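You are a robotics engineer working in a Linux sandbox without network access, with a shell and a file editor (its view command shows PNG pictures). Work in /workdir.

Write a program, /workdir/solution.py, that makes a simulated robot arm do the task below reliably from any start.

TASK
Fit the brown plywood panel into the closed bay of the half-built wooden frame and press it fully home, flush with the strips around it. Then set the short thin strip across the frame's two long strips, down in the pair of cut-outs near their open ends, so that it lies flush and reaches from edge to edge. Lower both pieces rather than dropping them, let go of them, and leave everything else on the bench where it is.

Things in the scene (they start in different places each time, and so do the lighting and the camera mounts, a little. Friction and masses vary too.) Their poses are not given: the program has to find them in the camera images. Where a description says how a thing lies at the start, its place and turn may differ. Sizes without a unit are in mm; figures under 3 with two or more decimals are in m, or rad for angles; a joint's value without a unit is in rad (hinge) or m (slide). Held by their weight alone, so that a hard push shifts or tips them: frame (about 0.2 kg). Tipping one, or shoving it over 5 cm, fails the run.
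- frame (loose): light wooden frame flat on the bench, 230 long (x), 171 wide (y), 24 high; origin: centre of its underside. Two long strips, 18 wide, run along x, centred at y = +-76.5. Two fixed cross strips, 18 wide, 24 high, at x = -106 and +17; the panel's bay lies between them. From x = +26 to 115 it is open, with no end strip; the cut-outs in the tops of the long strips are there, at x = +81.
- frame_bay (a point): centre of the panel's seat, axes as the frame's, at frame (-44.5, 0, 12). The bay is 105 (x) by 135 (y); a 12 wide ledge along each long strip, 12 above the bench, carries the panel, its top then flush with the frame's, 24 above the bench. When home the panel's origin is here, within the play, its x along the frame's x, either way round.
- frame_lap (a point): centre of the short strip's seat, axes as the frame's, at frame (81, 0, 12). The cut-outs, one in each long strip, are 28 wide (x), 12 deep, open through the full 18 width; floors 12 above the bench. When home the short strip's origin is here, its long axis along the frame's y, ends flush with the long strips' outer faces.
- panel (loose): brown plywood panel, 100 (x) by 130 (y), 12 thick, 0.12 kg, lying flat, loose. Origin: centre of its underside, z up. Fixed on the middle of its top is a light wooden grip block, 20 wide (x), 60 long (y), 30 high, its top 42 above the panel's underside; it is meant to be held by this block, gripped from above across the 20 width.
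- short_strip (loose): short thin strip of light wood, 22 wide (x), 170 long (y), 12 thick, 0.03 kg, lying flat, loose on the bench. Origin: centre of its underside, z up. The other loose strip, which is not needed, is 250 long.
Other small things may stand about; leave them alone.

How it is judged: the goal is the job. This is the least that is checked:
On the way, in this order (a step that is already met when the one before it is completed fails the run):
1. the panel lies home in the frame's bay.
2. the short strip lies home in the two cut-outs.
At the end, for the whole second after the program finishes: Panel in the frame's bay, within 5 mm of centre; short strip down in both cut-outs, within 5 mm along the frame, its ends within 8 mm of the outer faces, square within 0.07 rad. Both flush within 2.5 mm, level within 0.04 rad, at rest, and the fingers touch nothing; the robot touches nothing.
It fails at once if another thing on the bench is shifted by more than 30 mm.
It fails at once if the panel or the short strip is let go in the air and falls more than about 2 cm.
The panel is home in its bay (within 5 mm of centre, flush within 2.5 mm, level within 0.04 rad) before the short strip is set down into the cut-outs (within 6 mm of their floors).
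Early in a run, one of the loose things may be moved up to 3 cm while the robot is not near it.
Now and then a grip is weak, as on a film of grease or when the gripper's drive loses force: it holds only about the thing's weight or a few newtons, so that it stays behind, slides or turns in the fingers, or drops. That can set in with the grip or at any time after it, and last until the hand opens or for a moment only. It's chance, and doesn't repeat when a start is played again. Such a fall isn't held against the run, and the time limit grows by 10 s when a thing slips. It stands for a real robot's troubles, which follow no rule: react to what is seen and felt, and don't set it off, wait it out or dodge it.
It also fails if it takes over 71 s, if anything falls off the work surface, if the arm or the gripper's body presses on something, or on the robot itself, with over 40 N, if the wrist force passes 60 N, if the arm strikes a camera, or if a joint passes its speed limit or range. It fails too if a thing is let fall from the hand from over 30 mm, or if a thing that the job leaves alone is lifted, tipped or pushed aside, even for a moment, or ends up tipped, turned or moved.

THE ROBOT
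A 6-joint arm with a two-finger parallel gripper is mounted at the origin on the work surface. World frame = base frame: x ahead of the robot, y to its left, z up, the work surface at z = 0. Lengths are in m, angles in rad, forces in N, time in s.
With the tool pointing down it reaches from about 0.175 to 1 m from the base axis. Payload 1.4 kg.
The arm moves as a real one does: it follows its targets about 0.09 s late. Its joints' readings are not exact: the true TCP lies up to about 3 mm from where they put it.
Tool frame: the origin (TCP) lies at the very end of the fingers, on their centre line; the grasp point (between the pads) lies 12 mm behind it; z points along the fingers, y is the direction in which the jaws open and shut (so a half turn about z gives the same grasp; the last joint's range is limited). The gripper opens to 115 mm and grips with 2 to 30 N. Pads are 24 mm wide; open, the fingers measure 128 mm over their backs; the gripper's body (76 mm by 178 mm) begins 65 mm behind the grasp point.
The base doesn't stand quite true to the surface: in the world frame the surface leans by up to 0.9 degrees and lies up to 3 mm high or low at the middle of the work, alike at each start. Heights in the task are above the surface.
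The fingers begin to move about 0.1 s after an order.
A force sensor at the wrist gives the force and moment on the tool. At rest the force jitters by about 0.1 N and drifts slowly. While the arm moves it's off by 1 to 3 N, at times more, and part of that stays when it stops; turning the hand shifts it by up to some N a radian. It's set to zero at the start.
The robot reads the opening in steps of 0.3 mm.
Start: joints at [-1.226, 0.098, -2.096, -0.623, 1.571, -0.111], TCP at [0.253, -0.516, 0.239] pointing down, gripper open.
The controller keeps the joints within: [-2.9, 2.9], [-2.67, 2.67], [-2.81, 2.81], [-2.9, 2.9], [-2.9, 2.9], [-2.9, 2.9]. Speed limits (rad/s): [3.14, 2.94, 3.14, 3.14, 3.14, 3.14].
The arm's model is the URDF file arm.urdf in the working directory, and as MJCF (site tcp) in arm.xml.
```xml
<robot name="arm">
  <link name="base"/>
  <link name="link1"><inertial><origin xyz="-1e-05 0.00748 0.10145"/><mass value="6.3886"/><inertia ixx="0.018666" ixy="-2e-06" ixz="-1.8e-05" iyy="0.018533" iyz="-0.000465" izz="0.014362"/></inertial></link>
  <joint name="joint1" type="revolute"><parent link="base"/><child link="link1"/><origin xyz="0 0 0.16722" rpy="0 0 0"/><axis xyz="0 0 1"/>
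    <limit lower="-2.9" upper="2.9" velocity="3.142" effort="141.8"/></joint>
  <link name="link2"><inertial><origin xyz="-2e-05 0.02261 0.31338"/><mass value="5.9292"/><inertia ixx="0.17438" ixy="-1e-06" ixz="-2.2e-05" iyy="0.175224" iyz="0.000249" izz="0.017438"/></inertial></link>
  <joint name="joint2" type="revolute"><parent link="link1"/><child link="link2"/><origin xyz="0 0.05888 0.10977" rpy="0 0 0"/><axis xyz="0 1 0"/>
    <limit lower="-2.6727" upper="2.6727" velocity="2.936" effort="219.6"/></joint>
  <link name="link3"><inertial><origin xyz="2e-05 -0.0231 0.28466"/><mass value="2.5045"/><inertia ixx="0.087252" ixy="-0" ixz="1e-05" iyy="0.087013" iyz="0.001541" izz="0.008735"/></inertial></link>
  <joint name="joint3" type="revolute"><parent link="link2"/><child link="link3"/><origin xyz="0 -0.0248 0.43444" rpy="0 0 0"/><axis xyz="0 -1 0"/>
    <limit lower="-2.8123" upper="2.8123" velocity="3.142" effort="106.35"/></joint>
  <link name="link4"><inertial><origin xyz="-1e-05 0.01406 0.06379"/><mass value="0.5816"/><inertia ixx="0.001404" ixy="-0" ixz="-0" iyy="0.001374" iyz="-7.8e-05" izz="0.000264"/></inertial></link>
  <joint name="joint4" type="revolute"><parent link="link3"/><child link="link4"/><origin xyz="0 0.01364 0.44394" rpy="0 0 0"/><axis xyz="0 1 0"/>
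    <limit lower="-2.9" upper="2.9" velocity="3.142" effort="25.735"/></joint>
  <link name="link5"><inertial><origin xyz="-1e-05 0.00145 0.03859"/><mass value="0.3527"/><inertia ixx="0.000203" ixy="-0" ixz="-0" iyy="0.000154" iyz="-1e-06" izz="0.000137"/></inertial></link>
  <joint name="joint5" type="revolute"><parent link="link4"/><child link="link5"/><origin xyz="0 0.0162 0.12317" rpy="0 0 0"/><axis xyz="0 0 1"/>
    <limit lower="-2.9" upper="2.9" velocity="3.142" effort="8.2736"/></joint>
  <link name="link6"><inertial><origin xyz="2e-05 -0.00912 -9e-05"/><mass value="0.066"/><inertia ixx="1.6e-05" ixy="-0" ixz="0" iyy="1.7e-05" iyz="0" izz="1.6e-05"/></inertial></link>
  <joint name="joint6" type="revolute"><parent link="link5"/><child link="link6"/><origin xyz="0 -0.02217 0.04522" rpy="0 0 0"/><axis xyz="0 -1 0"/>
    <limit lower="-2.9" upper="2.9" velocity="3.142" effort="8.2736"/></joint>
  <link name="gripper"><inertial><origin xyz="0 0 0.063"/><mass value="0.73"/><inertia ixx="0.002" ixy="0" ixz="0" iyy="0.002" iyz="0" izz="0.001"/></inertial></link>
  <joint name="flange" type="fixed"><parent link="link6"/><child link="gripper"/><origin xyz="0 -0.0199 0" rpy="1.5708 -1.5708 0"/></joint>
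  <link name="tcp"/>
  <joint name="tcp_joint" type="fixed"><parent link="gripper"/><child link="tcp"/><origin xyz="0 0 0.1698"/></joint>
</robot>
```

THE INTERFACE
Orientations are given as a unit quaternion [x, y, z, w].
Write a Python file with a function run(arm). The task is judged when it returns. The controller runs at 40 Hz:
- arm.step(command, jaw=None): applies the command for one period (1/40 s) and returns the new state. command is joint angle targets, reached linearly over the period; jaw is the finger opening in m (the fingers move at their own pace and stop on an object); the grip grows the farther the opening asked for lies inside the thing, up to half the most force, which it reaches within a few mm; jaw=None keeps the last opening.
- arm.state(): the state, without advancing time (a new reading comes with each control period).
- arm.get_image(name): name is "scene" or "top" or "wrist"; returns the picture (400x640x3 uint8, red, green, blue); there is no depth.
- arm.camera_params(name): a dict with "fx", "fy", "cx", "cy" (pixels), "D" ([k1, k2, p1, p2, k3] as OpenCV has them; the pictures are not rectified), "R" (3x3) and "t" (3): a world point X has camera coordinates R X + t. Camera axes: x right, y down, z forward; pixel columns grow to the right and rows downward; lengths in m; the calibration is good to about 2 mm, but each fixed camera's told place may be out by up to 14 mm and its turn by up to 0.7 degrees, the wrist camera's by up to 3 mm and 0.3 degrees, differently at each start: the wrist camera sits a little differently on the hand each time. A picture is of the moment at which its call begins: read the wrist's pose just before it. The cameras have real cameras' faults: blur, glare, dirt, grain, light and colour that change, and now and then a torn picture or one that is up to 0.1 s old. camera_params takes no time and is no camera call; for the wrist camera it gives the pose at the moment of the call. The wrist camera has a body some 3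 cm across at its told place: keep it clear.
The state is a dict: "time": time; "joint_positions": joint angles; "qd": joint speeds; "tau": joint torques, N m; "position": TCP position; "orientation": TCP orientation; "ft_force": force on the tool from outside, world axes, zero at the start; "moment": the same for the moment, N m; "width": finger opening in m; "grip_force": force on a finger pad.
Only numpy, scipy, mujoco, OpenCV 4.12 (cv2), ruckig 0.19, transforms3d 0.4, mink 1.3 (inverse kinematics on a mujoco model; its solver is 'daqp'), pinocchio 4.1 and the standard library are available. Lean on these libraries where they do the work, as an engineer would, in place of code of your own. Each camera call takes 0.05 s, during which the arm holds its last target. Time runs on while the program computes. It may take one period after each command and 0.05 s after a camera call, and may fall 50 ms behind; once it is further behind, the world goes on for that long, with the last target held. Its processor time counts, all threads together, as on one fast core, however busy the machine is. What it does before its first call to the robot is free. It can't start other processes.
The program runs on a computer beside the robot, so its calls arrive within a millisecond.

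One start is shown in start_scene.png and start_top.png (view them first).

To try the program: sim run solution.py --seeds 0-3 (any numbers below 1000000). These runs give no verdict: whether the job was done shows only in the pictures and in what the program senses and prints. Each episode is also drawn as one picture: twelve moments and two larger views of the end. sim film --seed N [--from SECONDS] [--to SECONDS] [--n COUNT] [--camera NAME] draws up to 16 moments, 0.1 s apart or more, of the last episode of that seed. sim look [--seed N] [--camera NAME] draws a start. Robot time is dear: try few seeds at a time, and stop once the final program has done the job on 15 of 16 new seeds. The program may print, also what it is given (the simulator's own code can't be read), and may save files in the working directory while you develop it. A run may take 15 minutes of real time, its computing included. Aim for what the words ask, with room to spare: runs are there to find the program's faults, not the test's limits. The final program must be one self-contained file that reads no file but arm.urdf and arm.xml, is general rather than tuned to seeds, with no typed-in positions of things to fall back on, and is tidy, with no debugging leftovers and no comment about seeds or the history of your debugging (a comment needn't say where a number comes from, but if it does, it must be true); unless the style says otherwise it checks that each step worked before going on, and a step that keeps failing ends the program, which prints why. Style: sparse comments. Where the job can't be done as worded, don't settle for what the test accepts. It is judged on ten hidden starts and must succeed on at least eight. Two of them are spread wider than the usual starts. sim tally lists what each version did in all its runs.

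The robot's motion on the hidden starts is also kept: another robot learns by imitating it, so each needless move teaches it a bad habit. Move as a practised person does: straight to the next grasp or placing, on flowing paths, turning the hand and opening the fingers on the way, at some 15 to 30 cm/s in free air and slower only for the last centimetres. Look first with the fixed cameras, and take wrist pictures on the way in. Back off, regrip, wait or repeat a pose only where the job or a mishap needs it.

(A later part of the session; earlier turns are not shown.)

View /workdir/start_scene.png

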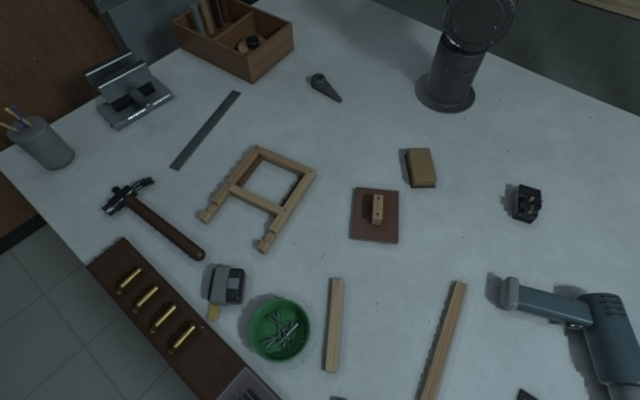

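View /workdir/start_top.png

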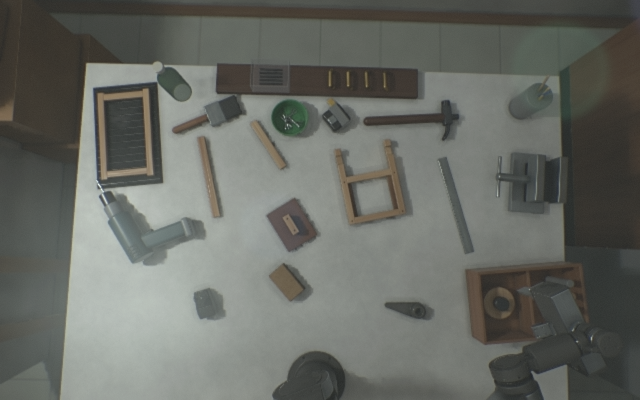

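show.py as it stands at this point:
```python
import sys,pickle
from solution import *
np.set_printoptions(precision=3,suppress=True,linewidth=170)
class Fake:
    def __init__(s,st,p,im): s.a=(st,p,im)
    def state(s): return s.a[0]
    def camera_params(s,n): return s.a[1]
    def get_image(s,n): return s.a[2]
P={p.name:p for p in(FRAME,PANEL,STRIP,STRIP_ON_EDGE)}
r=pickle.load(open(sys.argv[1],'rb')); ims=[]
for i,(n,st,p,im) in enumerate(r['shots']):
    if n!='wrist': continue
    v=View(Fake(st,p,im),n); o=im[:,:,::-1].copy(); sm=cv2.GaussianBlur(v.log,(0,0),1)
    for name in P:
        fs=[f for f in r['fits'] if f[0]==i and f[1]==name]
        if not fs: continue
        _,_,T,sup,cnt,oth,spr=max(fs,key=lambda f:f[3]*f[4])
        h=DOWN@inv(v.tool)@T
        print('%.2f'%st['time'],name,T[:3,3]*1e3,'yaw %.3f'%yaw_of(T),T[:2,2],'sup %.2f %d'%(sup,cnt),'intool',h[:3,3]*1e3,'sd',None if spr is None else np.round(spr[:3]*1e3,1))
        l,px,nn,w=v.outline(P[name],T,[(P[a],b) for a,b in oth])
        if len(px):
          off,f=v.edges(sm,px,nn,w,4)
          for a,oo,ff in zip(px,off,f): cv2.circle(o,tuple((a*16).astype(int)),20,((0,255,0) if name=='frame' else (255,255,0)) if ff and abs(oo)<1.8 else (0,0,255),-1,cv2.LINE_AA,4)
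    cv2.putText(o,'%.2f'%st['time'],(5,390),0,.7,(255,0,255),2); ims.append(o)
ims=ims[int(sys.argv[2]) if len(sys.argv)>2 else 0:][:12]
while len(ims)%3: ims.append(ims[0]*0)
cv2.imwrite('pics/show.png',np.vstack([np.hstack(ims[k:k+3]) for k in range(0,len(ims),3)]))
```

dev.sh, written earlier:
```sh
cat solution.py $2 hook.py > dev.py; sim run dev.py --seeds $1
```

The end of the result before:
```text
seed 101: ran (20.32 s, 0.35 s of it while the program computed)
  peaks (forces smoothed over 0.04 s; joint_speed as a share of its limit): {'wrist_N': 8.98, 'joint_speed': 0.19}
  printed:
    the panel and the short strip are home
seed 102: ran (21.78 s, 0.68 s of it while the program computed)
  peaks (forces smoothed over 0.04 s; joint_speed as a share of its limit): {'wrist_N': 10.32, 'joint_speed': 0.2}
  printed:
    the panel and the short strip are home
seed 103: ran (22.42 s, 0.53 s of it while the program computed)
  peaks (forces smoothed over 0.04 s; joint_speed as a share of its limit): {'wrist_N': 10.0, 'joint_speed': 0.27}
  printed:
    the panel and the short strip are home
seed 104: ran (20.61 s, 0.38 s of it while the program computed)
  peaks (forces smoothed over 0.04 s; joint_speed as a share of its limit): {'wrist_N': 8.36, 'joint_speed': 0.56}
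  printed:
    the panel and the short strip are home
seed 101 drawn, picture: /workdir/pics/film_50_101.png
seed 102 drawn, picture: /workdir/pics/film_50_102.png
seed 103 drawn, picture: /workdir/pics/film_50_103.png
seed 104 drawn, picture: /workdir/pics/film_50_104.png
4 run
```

```bash
cd /workdir && cat > ends.py <<'E'
import sys,glob,cv2,numpy as np,os
ims=[]
for s in sys.argv[1:]:
    f=max(glob.glob('pics/film_*_%s.png'%s),key=os.path.getmtime); im=cv2.imread(f)[675:].copy()
    cv2.putText(im,s,(10,430),0,1,(255,0,255),2); ims.append(im)
cv2.imwrite('pics/ends.png',np.vstack(ims))
E
python ends.py 101 102 103 104
```

View /workdir/pics/ends.png

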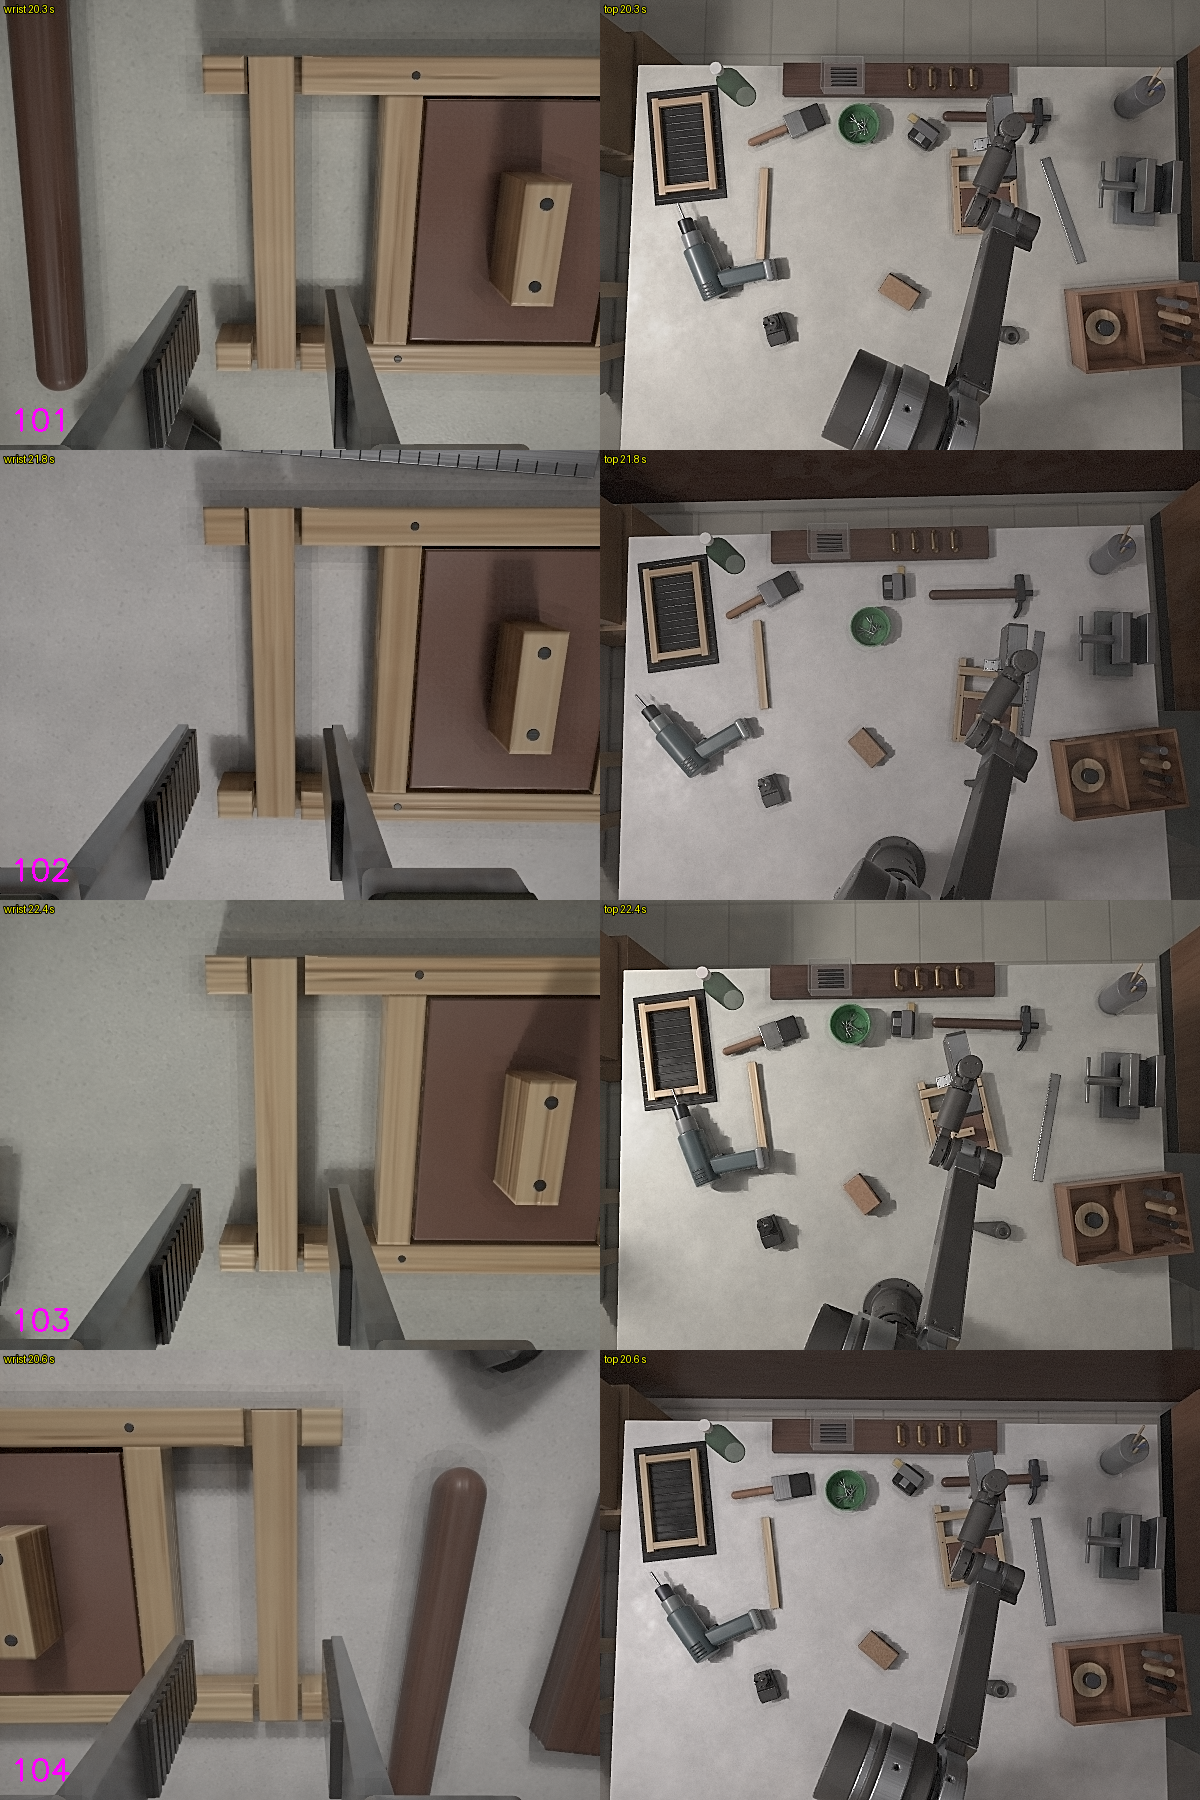

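```bash
cd /workdir && sim run solution.py --seeds 105-108 && python ends.py 105 106 107 108
```

View /workdir/pics/ends.png

```text
seed 105: ran (19.75 s, 0.7 s of it while the program computed)
  peaks (forces smoothed over 0.04 s; joint_speed as a share of its limit): {'wrist_N': 11.69, 'joint_speed': 0.47}
  printed:
    the panel and the short strip are home
seed 106: ran (19.63 s, 0.36 s of it while the program computed)
  peaks (forces smoothed over 0.04 s; joint_speed as a share of its limit): {'wrist_N': 8.71, 'joint_speed': 0.36}
  printed:
    the panel and the short strip are home
seed 107: ran (20.84 s, 0.29 s of it while the program computed)
  peaks (forces smoothed over 0.04 s; joint_speed as a share of its limit): {'wrist_N': 10.31, 'joint_speed': 0.26}
  printed:
    the panel and the short strip are home
seed 108: ran (21.55 s, 0.7 s of it while the program computed)
  peaks (forces smoothed over 0.04 s; joint_speed as a share of its limit): {'wrist_N': 10.8, 'joint_speed': 0.47}
  printed:
    the panel and the short strip are home
seed 105 drawn, picture: /workdir/pics/film_54_105.png
seed 106 drawn, picture: /workdir/pics/film_54_106.png
seed 107 drawn, picture: /workdir/pics/film_54_107.png
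seed 108 drawn, picture: /workdir/pics/film_54_108.png
4 run
```

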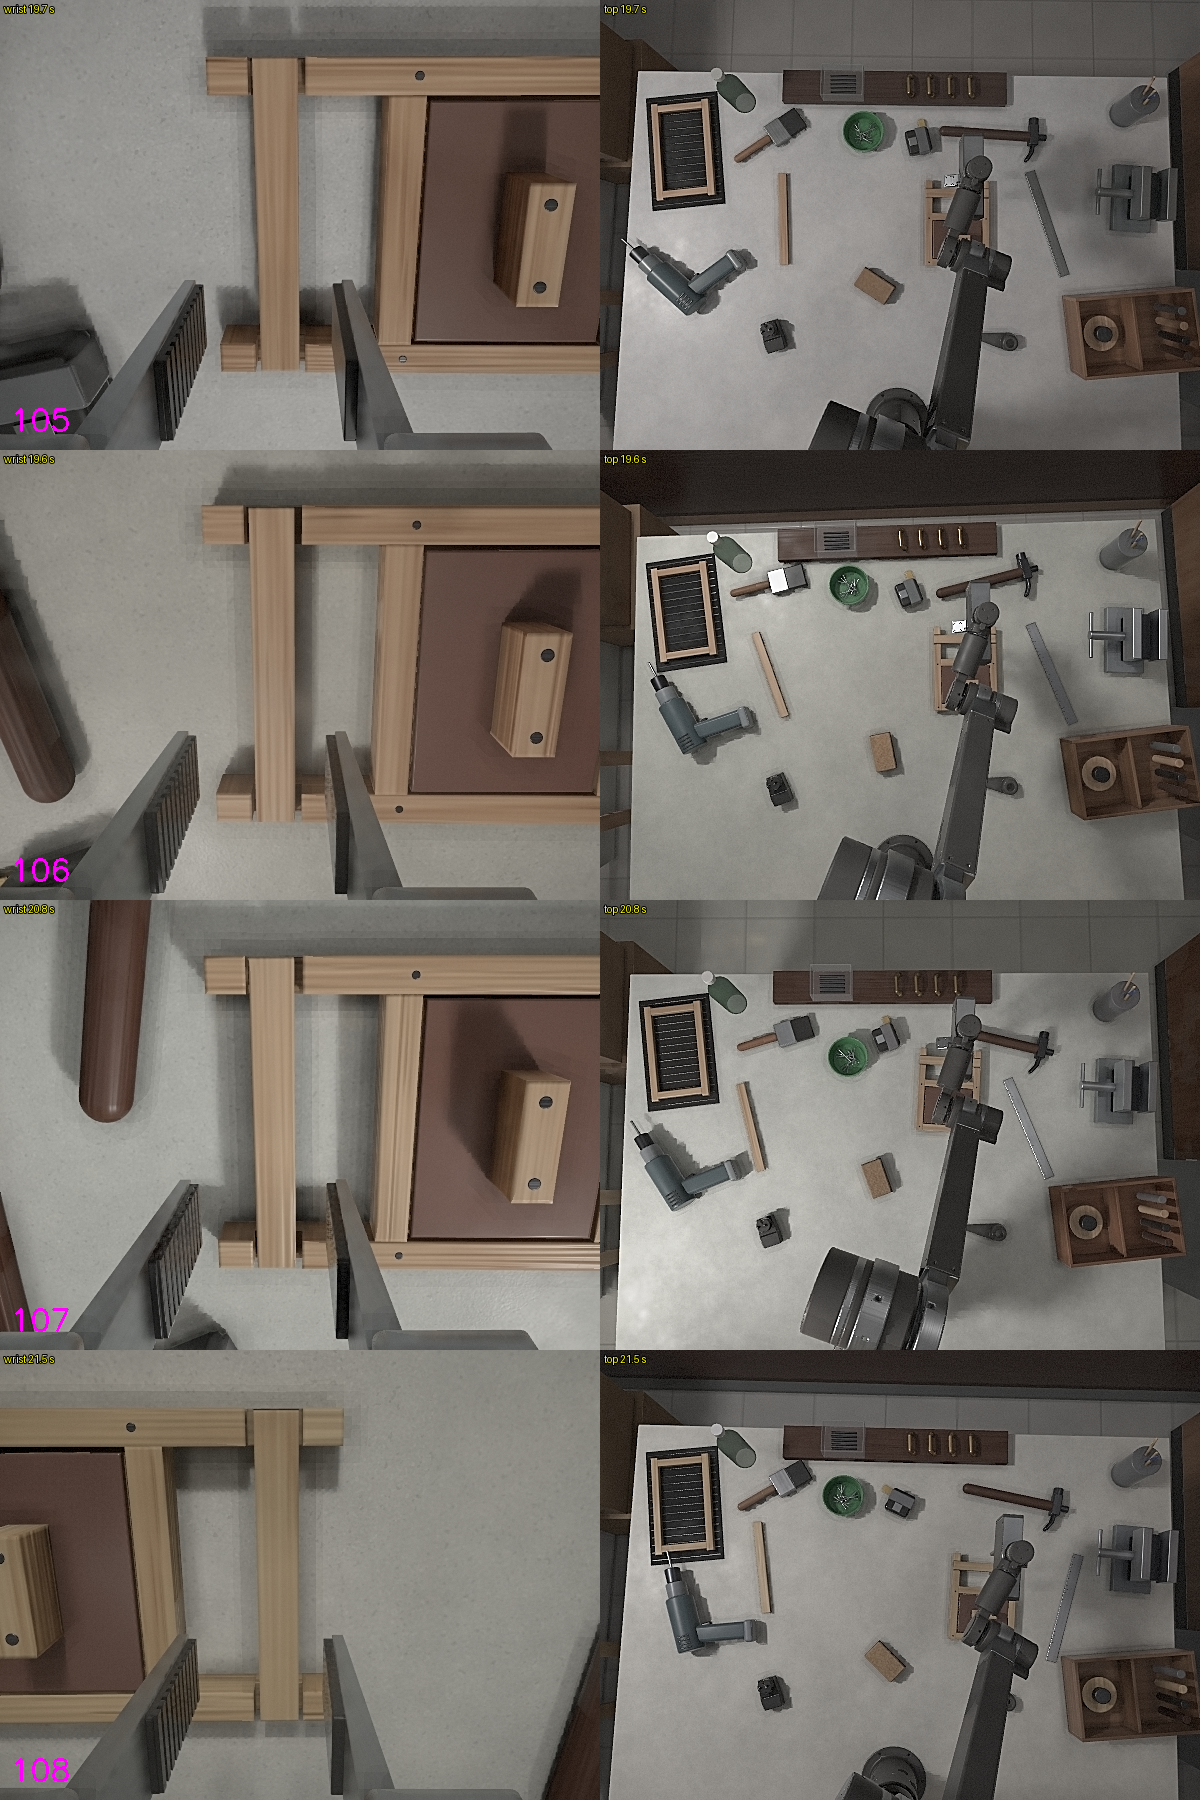

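```bash
cd /workdir && sim run solution.py --seeds 109-112 && python ends.py 109 110 111 112
```

View /workdir/pics/ends.png

```text
seed 109: ran (26.48 s, 0.93 s of it while the program computed)
  peaks (forces smoothed over 0.04 s; joint_speed as a share of its limit): {'wrist_N': 11.44, 'joint_speed': 0.35}
  printed:
    the panel and the short strip are home
seed 110: ran (20.83 s, 0.38 s of it while the program computed)
  peaks (forces smoothed over 0.04 s; joint_speed as a share of its limit): {'wrist_N': 10.13, 'joint_speed': 0.34}
  printed:
    the panel and the short strip are home
seed 111: ran (24.0 s, 0.5 s of it while the program computed)
  peaks (forces smoothed over 0.04 s; joint_speed as a share of its limit): {'wrist_N': 11.03, 'joint_speed': 0.34}
  printed:
    panel: it slipped out of the fingers
    the panel is not home
    the panel and the short strip are home
seed 112: ran (21.02 s, 0.42 s of it while the program computed)
  peaks (forces smoothed over 0.04 s; joint_speed as a share of its limit): {'wrist_N': 11.29, 'joint_speed': 0.3}
  printed:
    the panel and the short strip are home
seed 109 drawn, picture: /workdir/pics/film_58_109.png
seed 110 drawn, picture: /workdir/pics/film_58_110.png
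seed 111 drawn, picture: /workdir/pics/film_58_111.png
seed 112 drawn, picture: /workdir/pics/film_58_112.png
4 run
```

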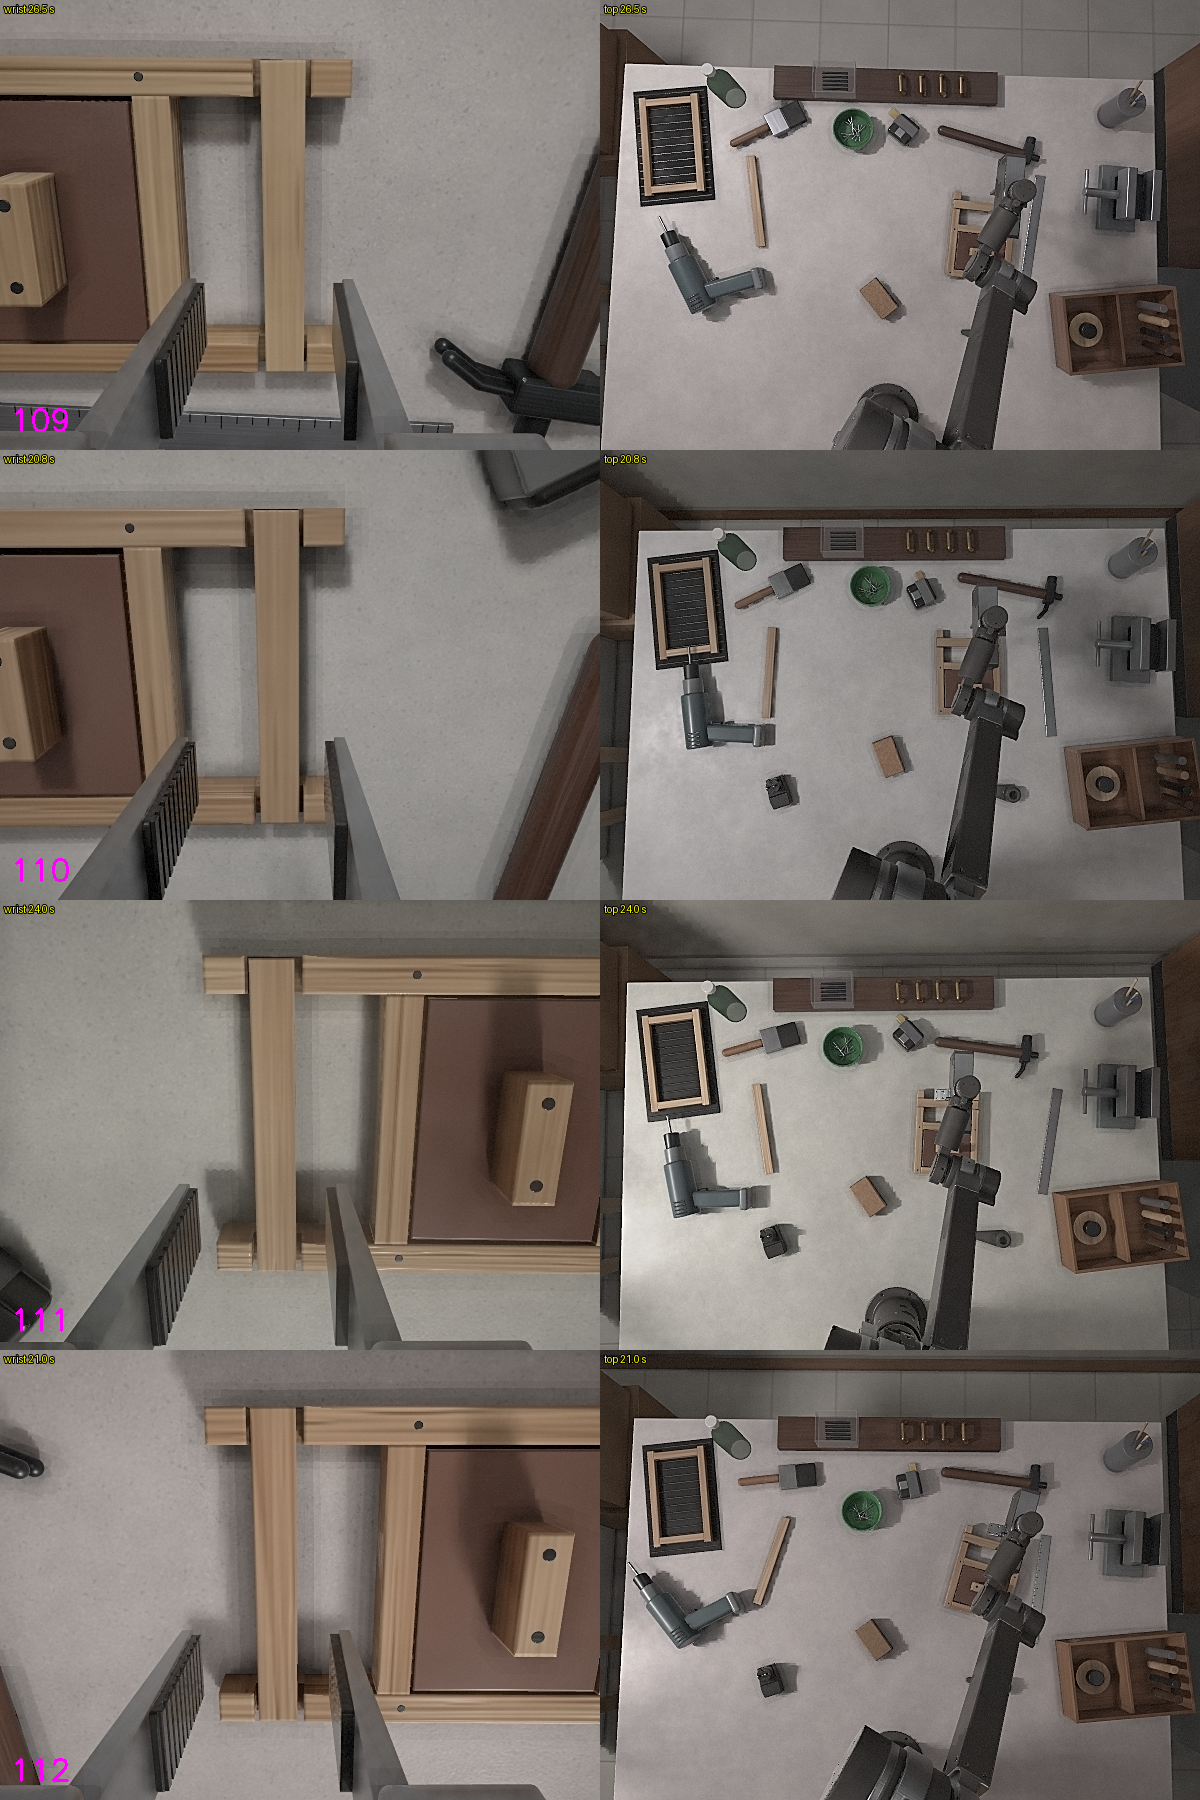

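View /workdir/pics/film_58_109.png

```bash
cd /workdir && sim film --seed 109 --from 3 --to 22 --n 16 --camera wrist; sim film --seed 111 --from 4 --to 11.5 --n 16 --camera wrist
```

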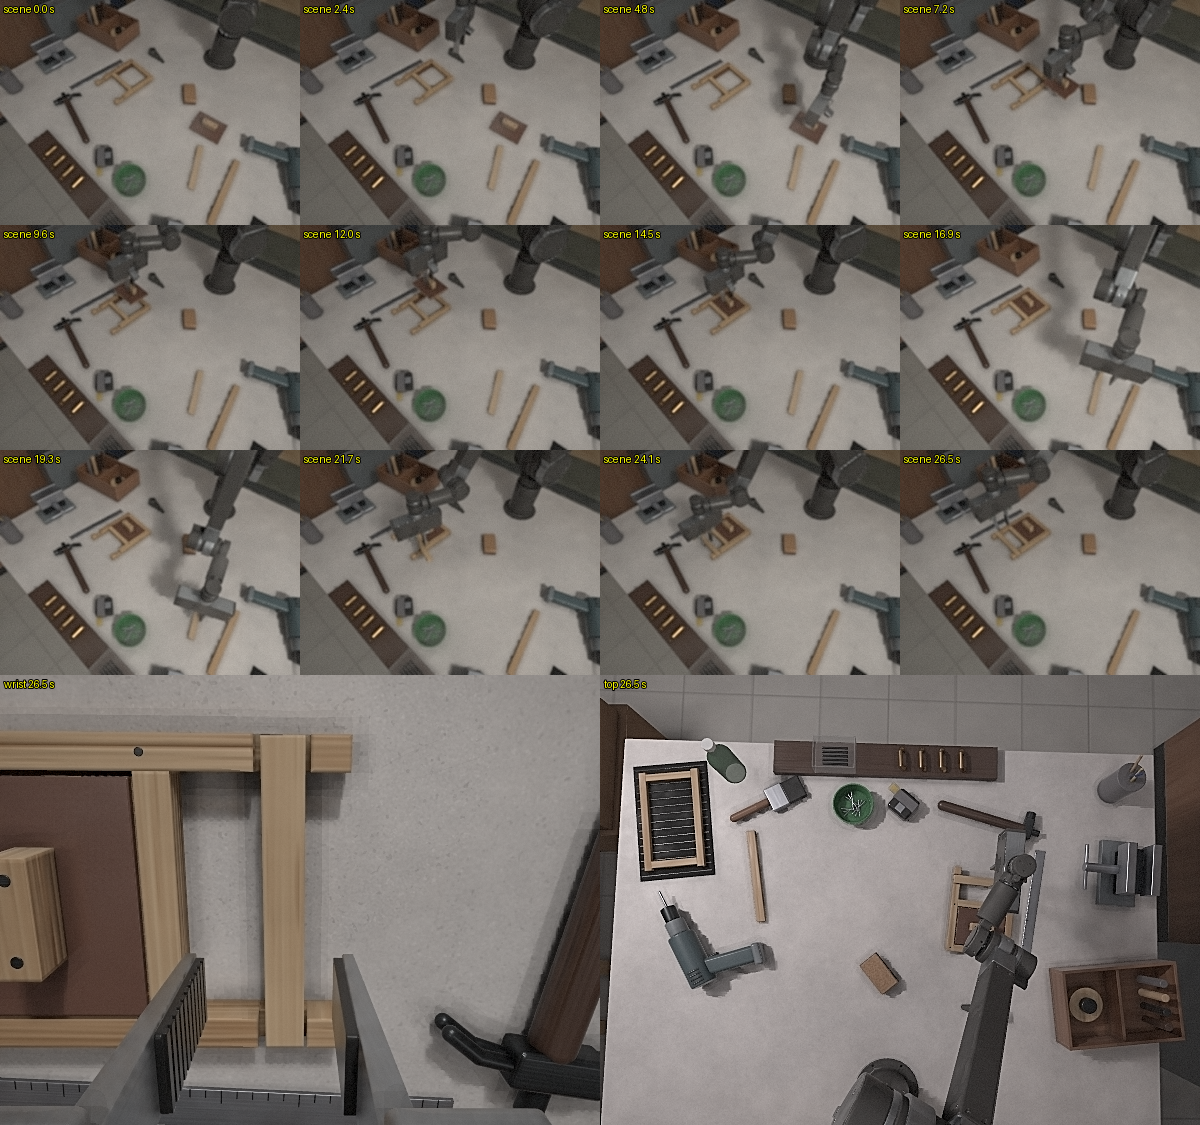

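```text
picture: /workdir/pics/part_3_109.png
picture: /workdir/pics/part_4_111.png
```

View /workdir/pics/part_3_109.png

View /workdir/pics/part_4_111.png

```bash
cd /workdir && bash dev.sh 109 | tee /tmp/o; f=$(grep -o 'data/r_[0-9]*.pkl' /tmp/o); python show.py $f 2
```

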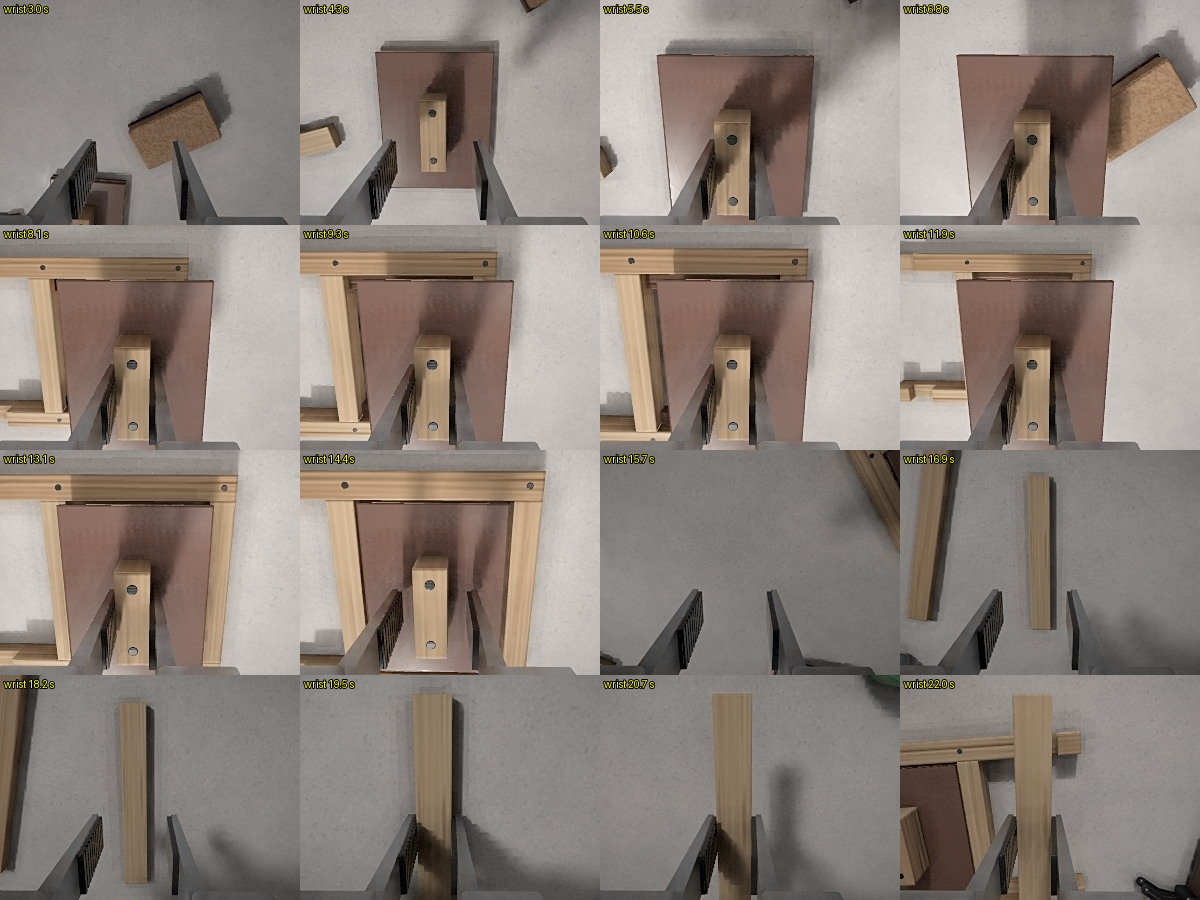

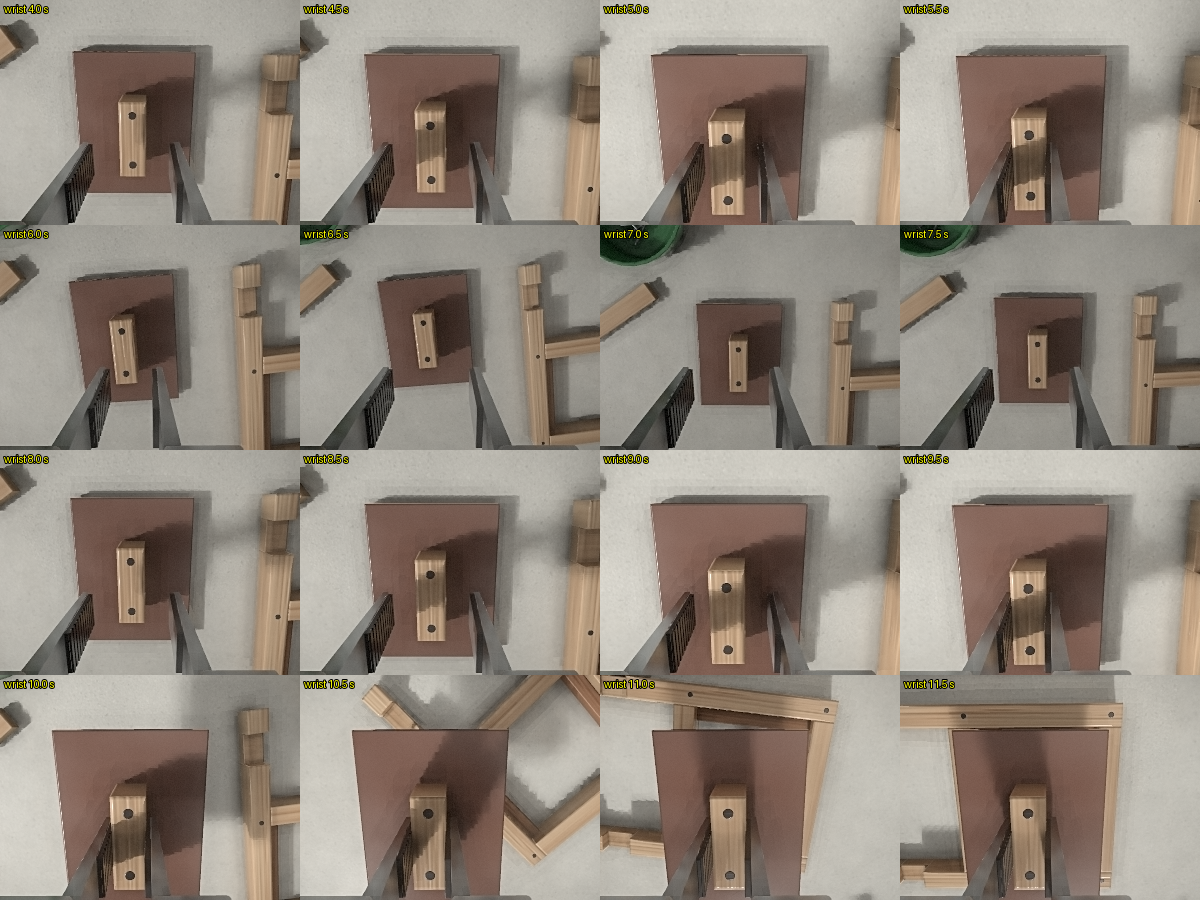

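```text
seed 109: ran (23.52 s, 0.79 s of it while the program computed)
  peaks (forces smoothed over 0.04 s; joint_speed as a share of its limit): {'wrist_N': 11.36, 'joint_speed': 0.35}
  printed:
      t=11.3 feel True z-goal -0.5 grip 15.0
      t=11.4 feel True z-goal -0.6 grip 15.0
      t=11.6 panel err [ 1.  -0.2 -0.2] yaw -0.003 True ['0.94', '0.95']
      t=20.8 feel True z-goal -1.6 grip 15.0
      t=20.8 feel True z-goal -1.9 grip 15.0
      t=22.2 short strip err [ 1.3  0.2 -0. ] yaw 0.005 True ['0.99', '0.99']
    the panel and the short strip are home
    data/r_2755764196.pkl
seed 109 drawn, picture: /workdir/pics/film_59_109.png
1 run
3.68 panel [393.485 184.79    3.389] yaw 0.135 [ 0.006 -0.004] sup 0.74 124 intool [  -9.948    3.562 -117.958] sd [0.3 0.5 1.7]
4.41 panel [393.297 184.037   2.801] yaw 0.138 [0.01  0.001] sup 0.93 156 intool [  0.154   0.902 -61.291] sd [0.2 0.3 0.8]
7.86 frame [ 458.296 -254.08     7.325] yaw -0.091 [-0.002 -0.003] sup 0.61 95 intool [  7.272  47.086 -90.328] sd [0.1 0.4 0.7]
7.86 panel [ 408.643 -241.582   75.778] yaw -0.092 [ 0.002 -0.005] sup 0.78 97 intool [ -0.773  -3.276 -21.725] sd [0.1 0.3 0.4]
8.55 frame [ 466.439 -248.805  -10.304] yaw -0.099 [-0.003 -0.002] sup 0.56 102 intool [ -0.909  51.397 -72.862] sd [0.1 0.2 0.9]
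8.55 panel [ 411.939 -244.653   41.003] yaw -0.096 [ 0.011 -0.   ] sup 0.89 113 intool [ -0.207  -3.464 -21.778] sd [0.1 0.2 0.4]
8.60 frame [ 461.774 -248.541   -1.135] yaw -0.097 [ 0.001 -0.001] sup 0.53 82 intool [ -0.729  46.743 -61.417] sd [0.5 0.3 1. ]
8.60 panel [ 411.863 -244.625   38.641] yaw -0.096 [0.012 0.001] sup 0.91 115 intool [ -0.173  -3.481 -21.848] sd [0.1 0.2 0.4]
9.63 frame [ 479.943 -250.135   -3.001] yaw -0.095 [0.005 0.002] sup 1.00 172 intool [ -1.713  63.59  -99.761] sd [0.2 0.2 0.5]
9.63 panel [ 413.236 -245.474   75.497] yaw -0.098 [0.    0.001] sup 0.74 94 intool [ -0.19   -3.184 -21.195] sd [0.2 0.2 0.6]
10.44 frame [ 480.381 -250.2     -1.725] yaw -0.094 [ 0.004 -0.003] sup 1.00 136 intool [  0.63   42.657 -61.535] sd [0.1 0.2 0.3]
10.44 panel [ 434.562 -245.42    38.295] yaw -0.092 [ 0.014 -0.001] sup 0.96 122 intool [ -0.185  -3.579 -21.718] sd [0.1 0.2 0.3]
11.57 frame [ 480.448 -250.073   -1.893] yaw -0.093 [0.005 0.003] sup 0.92 113 intool [ -0.699  40.237 -34.508] sd [0.1 0.2 0.3]
11.57 panel [ 437.039 -246.536    9.998] yaw -0.094 [0.015 0.005] sup 0.95 106 intool [ -0.288  -3.294 -22.546] sd [0.1 0.2 0.4]
14.34 short strip [570.124 240.596   0.284] yaw 1.991 [-0.  0.] sup 1.00 90 intool [   7.554    4.638 -121.554] sd [0.3 1.7 2.9]
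14.99 short strip [570.234 240.592   0.176] yaw 1.977 [-0.     0.001] sup 1.00 100 intool [  1.128  -0.229 -76.229] sd [0.1 0.4 1.1]
19.17 frame [ 486.422 -252.427   -0.997] yaw -0.095 [-0.002  0.003] sup 0.83 115 intool [-12.908  74.493 -82.868] sd [0.3 0.2 0.9]
19.17 short strip [ 564.631 -248.805   76.754] yaw 3.020 [-0.003  0.003] sup 0.86 30 intool [-0.21  -3.041 -5.394] sd [0.3 2.  3. ]
19.77 frame [ 486.611 -250.774   -0.712] yaw -0.090 [-0.     0.001] sup 0.84 84 intool [  0.887  76.707 -43.915] sd [0.2 0.2 0.6]
19.77 short strip [ 566.049 -259.168   37.954] yaw 3.047 [ 0.004 -0.006] sup 0.89 33 intool [-0.21  -3.002 -4.913] sd [0.3 2.  3. ]
22.17 frame [ 486.617 -250.856   -1.803] yaw -0.093 [ 0.005 -0.003] sup 0.85 166 intool [   0.063   78.199 -122.339] sd [0.3 0.2 0.6]
22.17 short strip [ 568.657 -258.277    9.773] yaw -0.088 [ 0.005 -0.004] sup 0.99 75 intool [  -0.313   -4.189 -110.863] sd [0.1 0.4 0.5]
```

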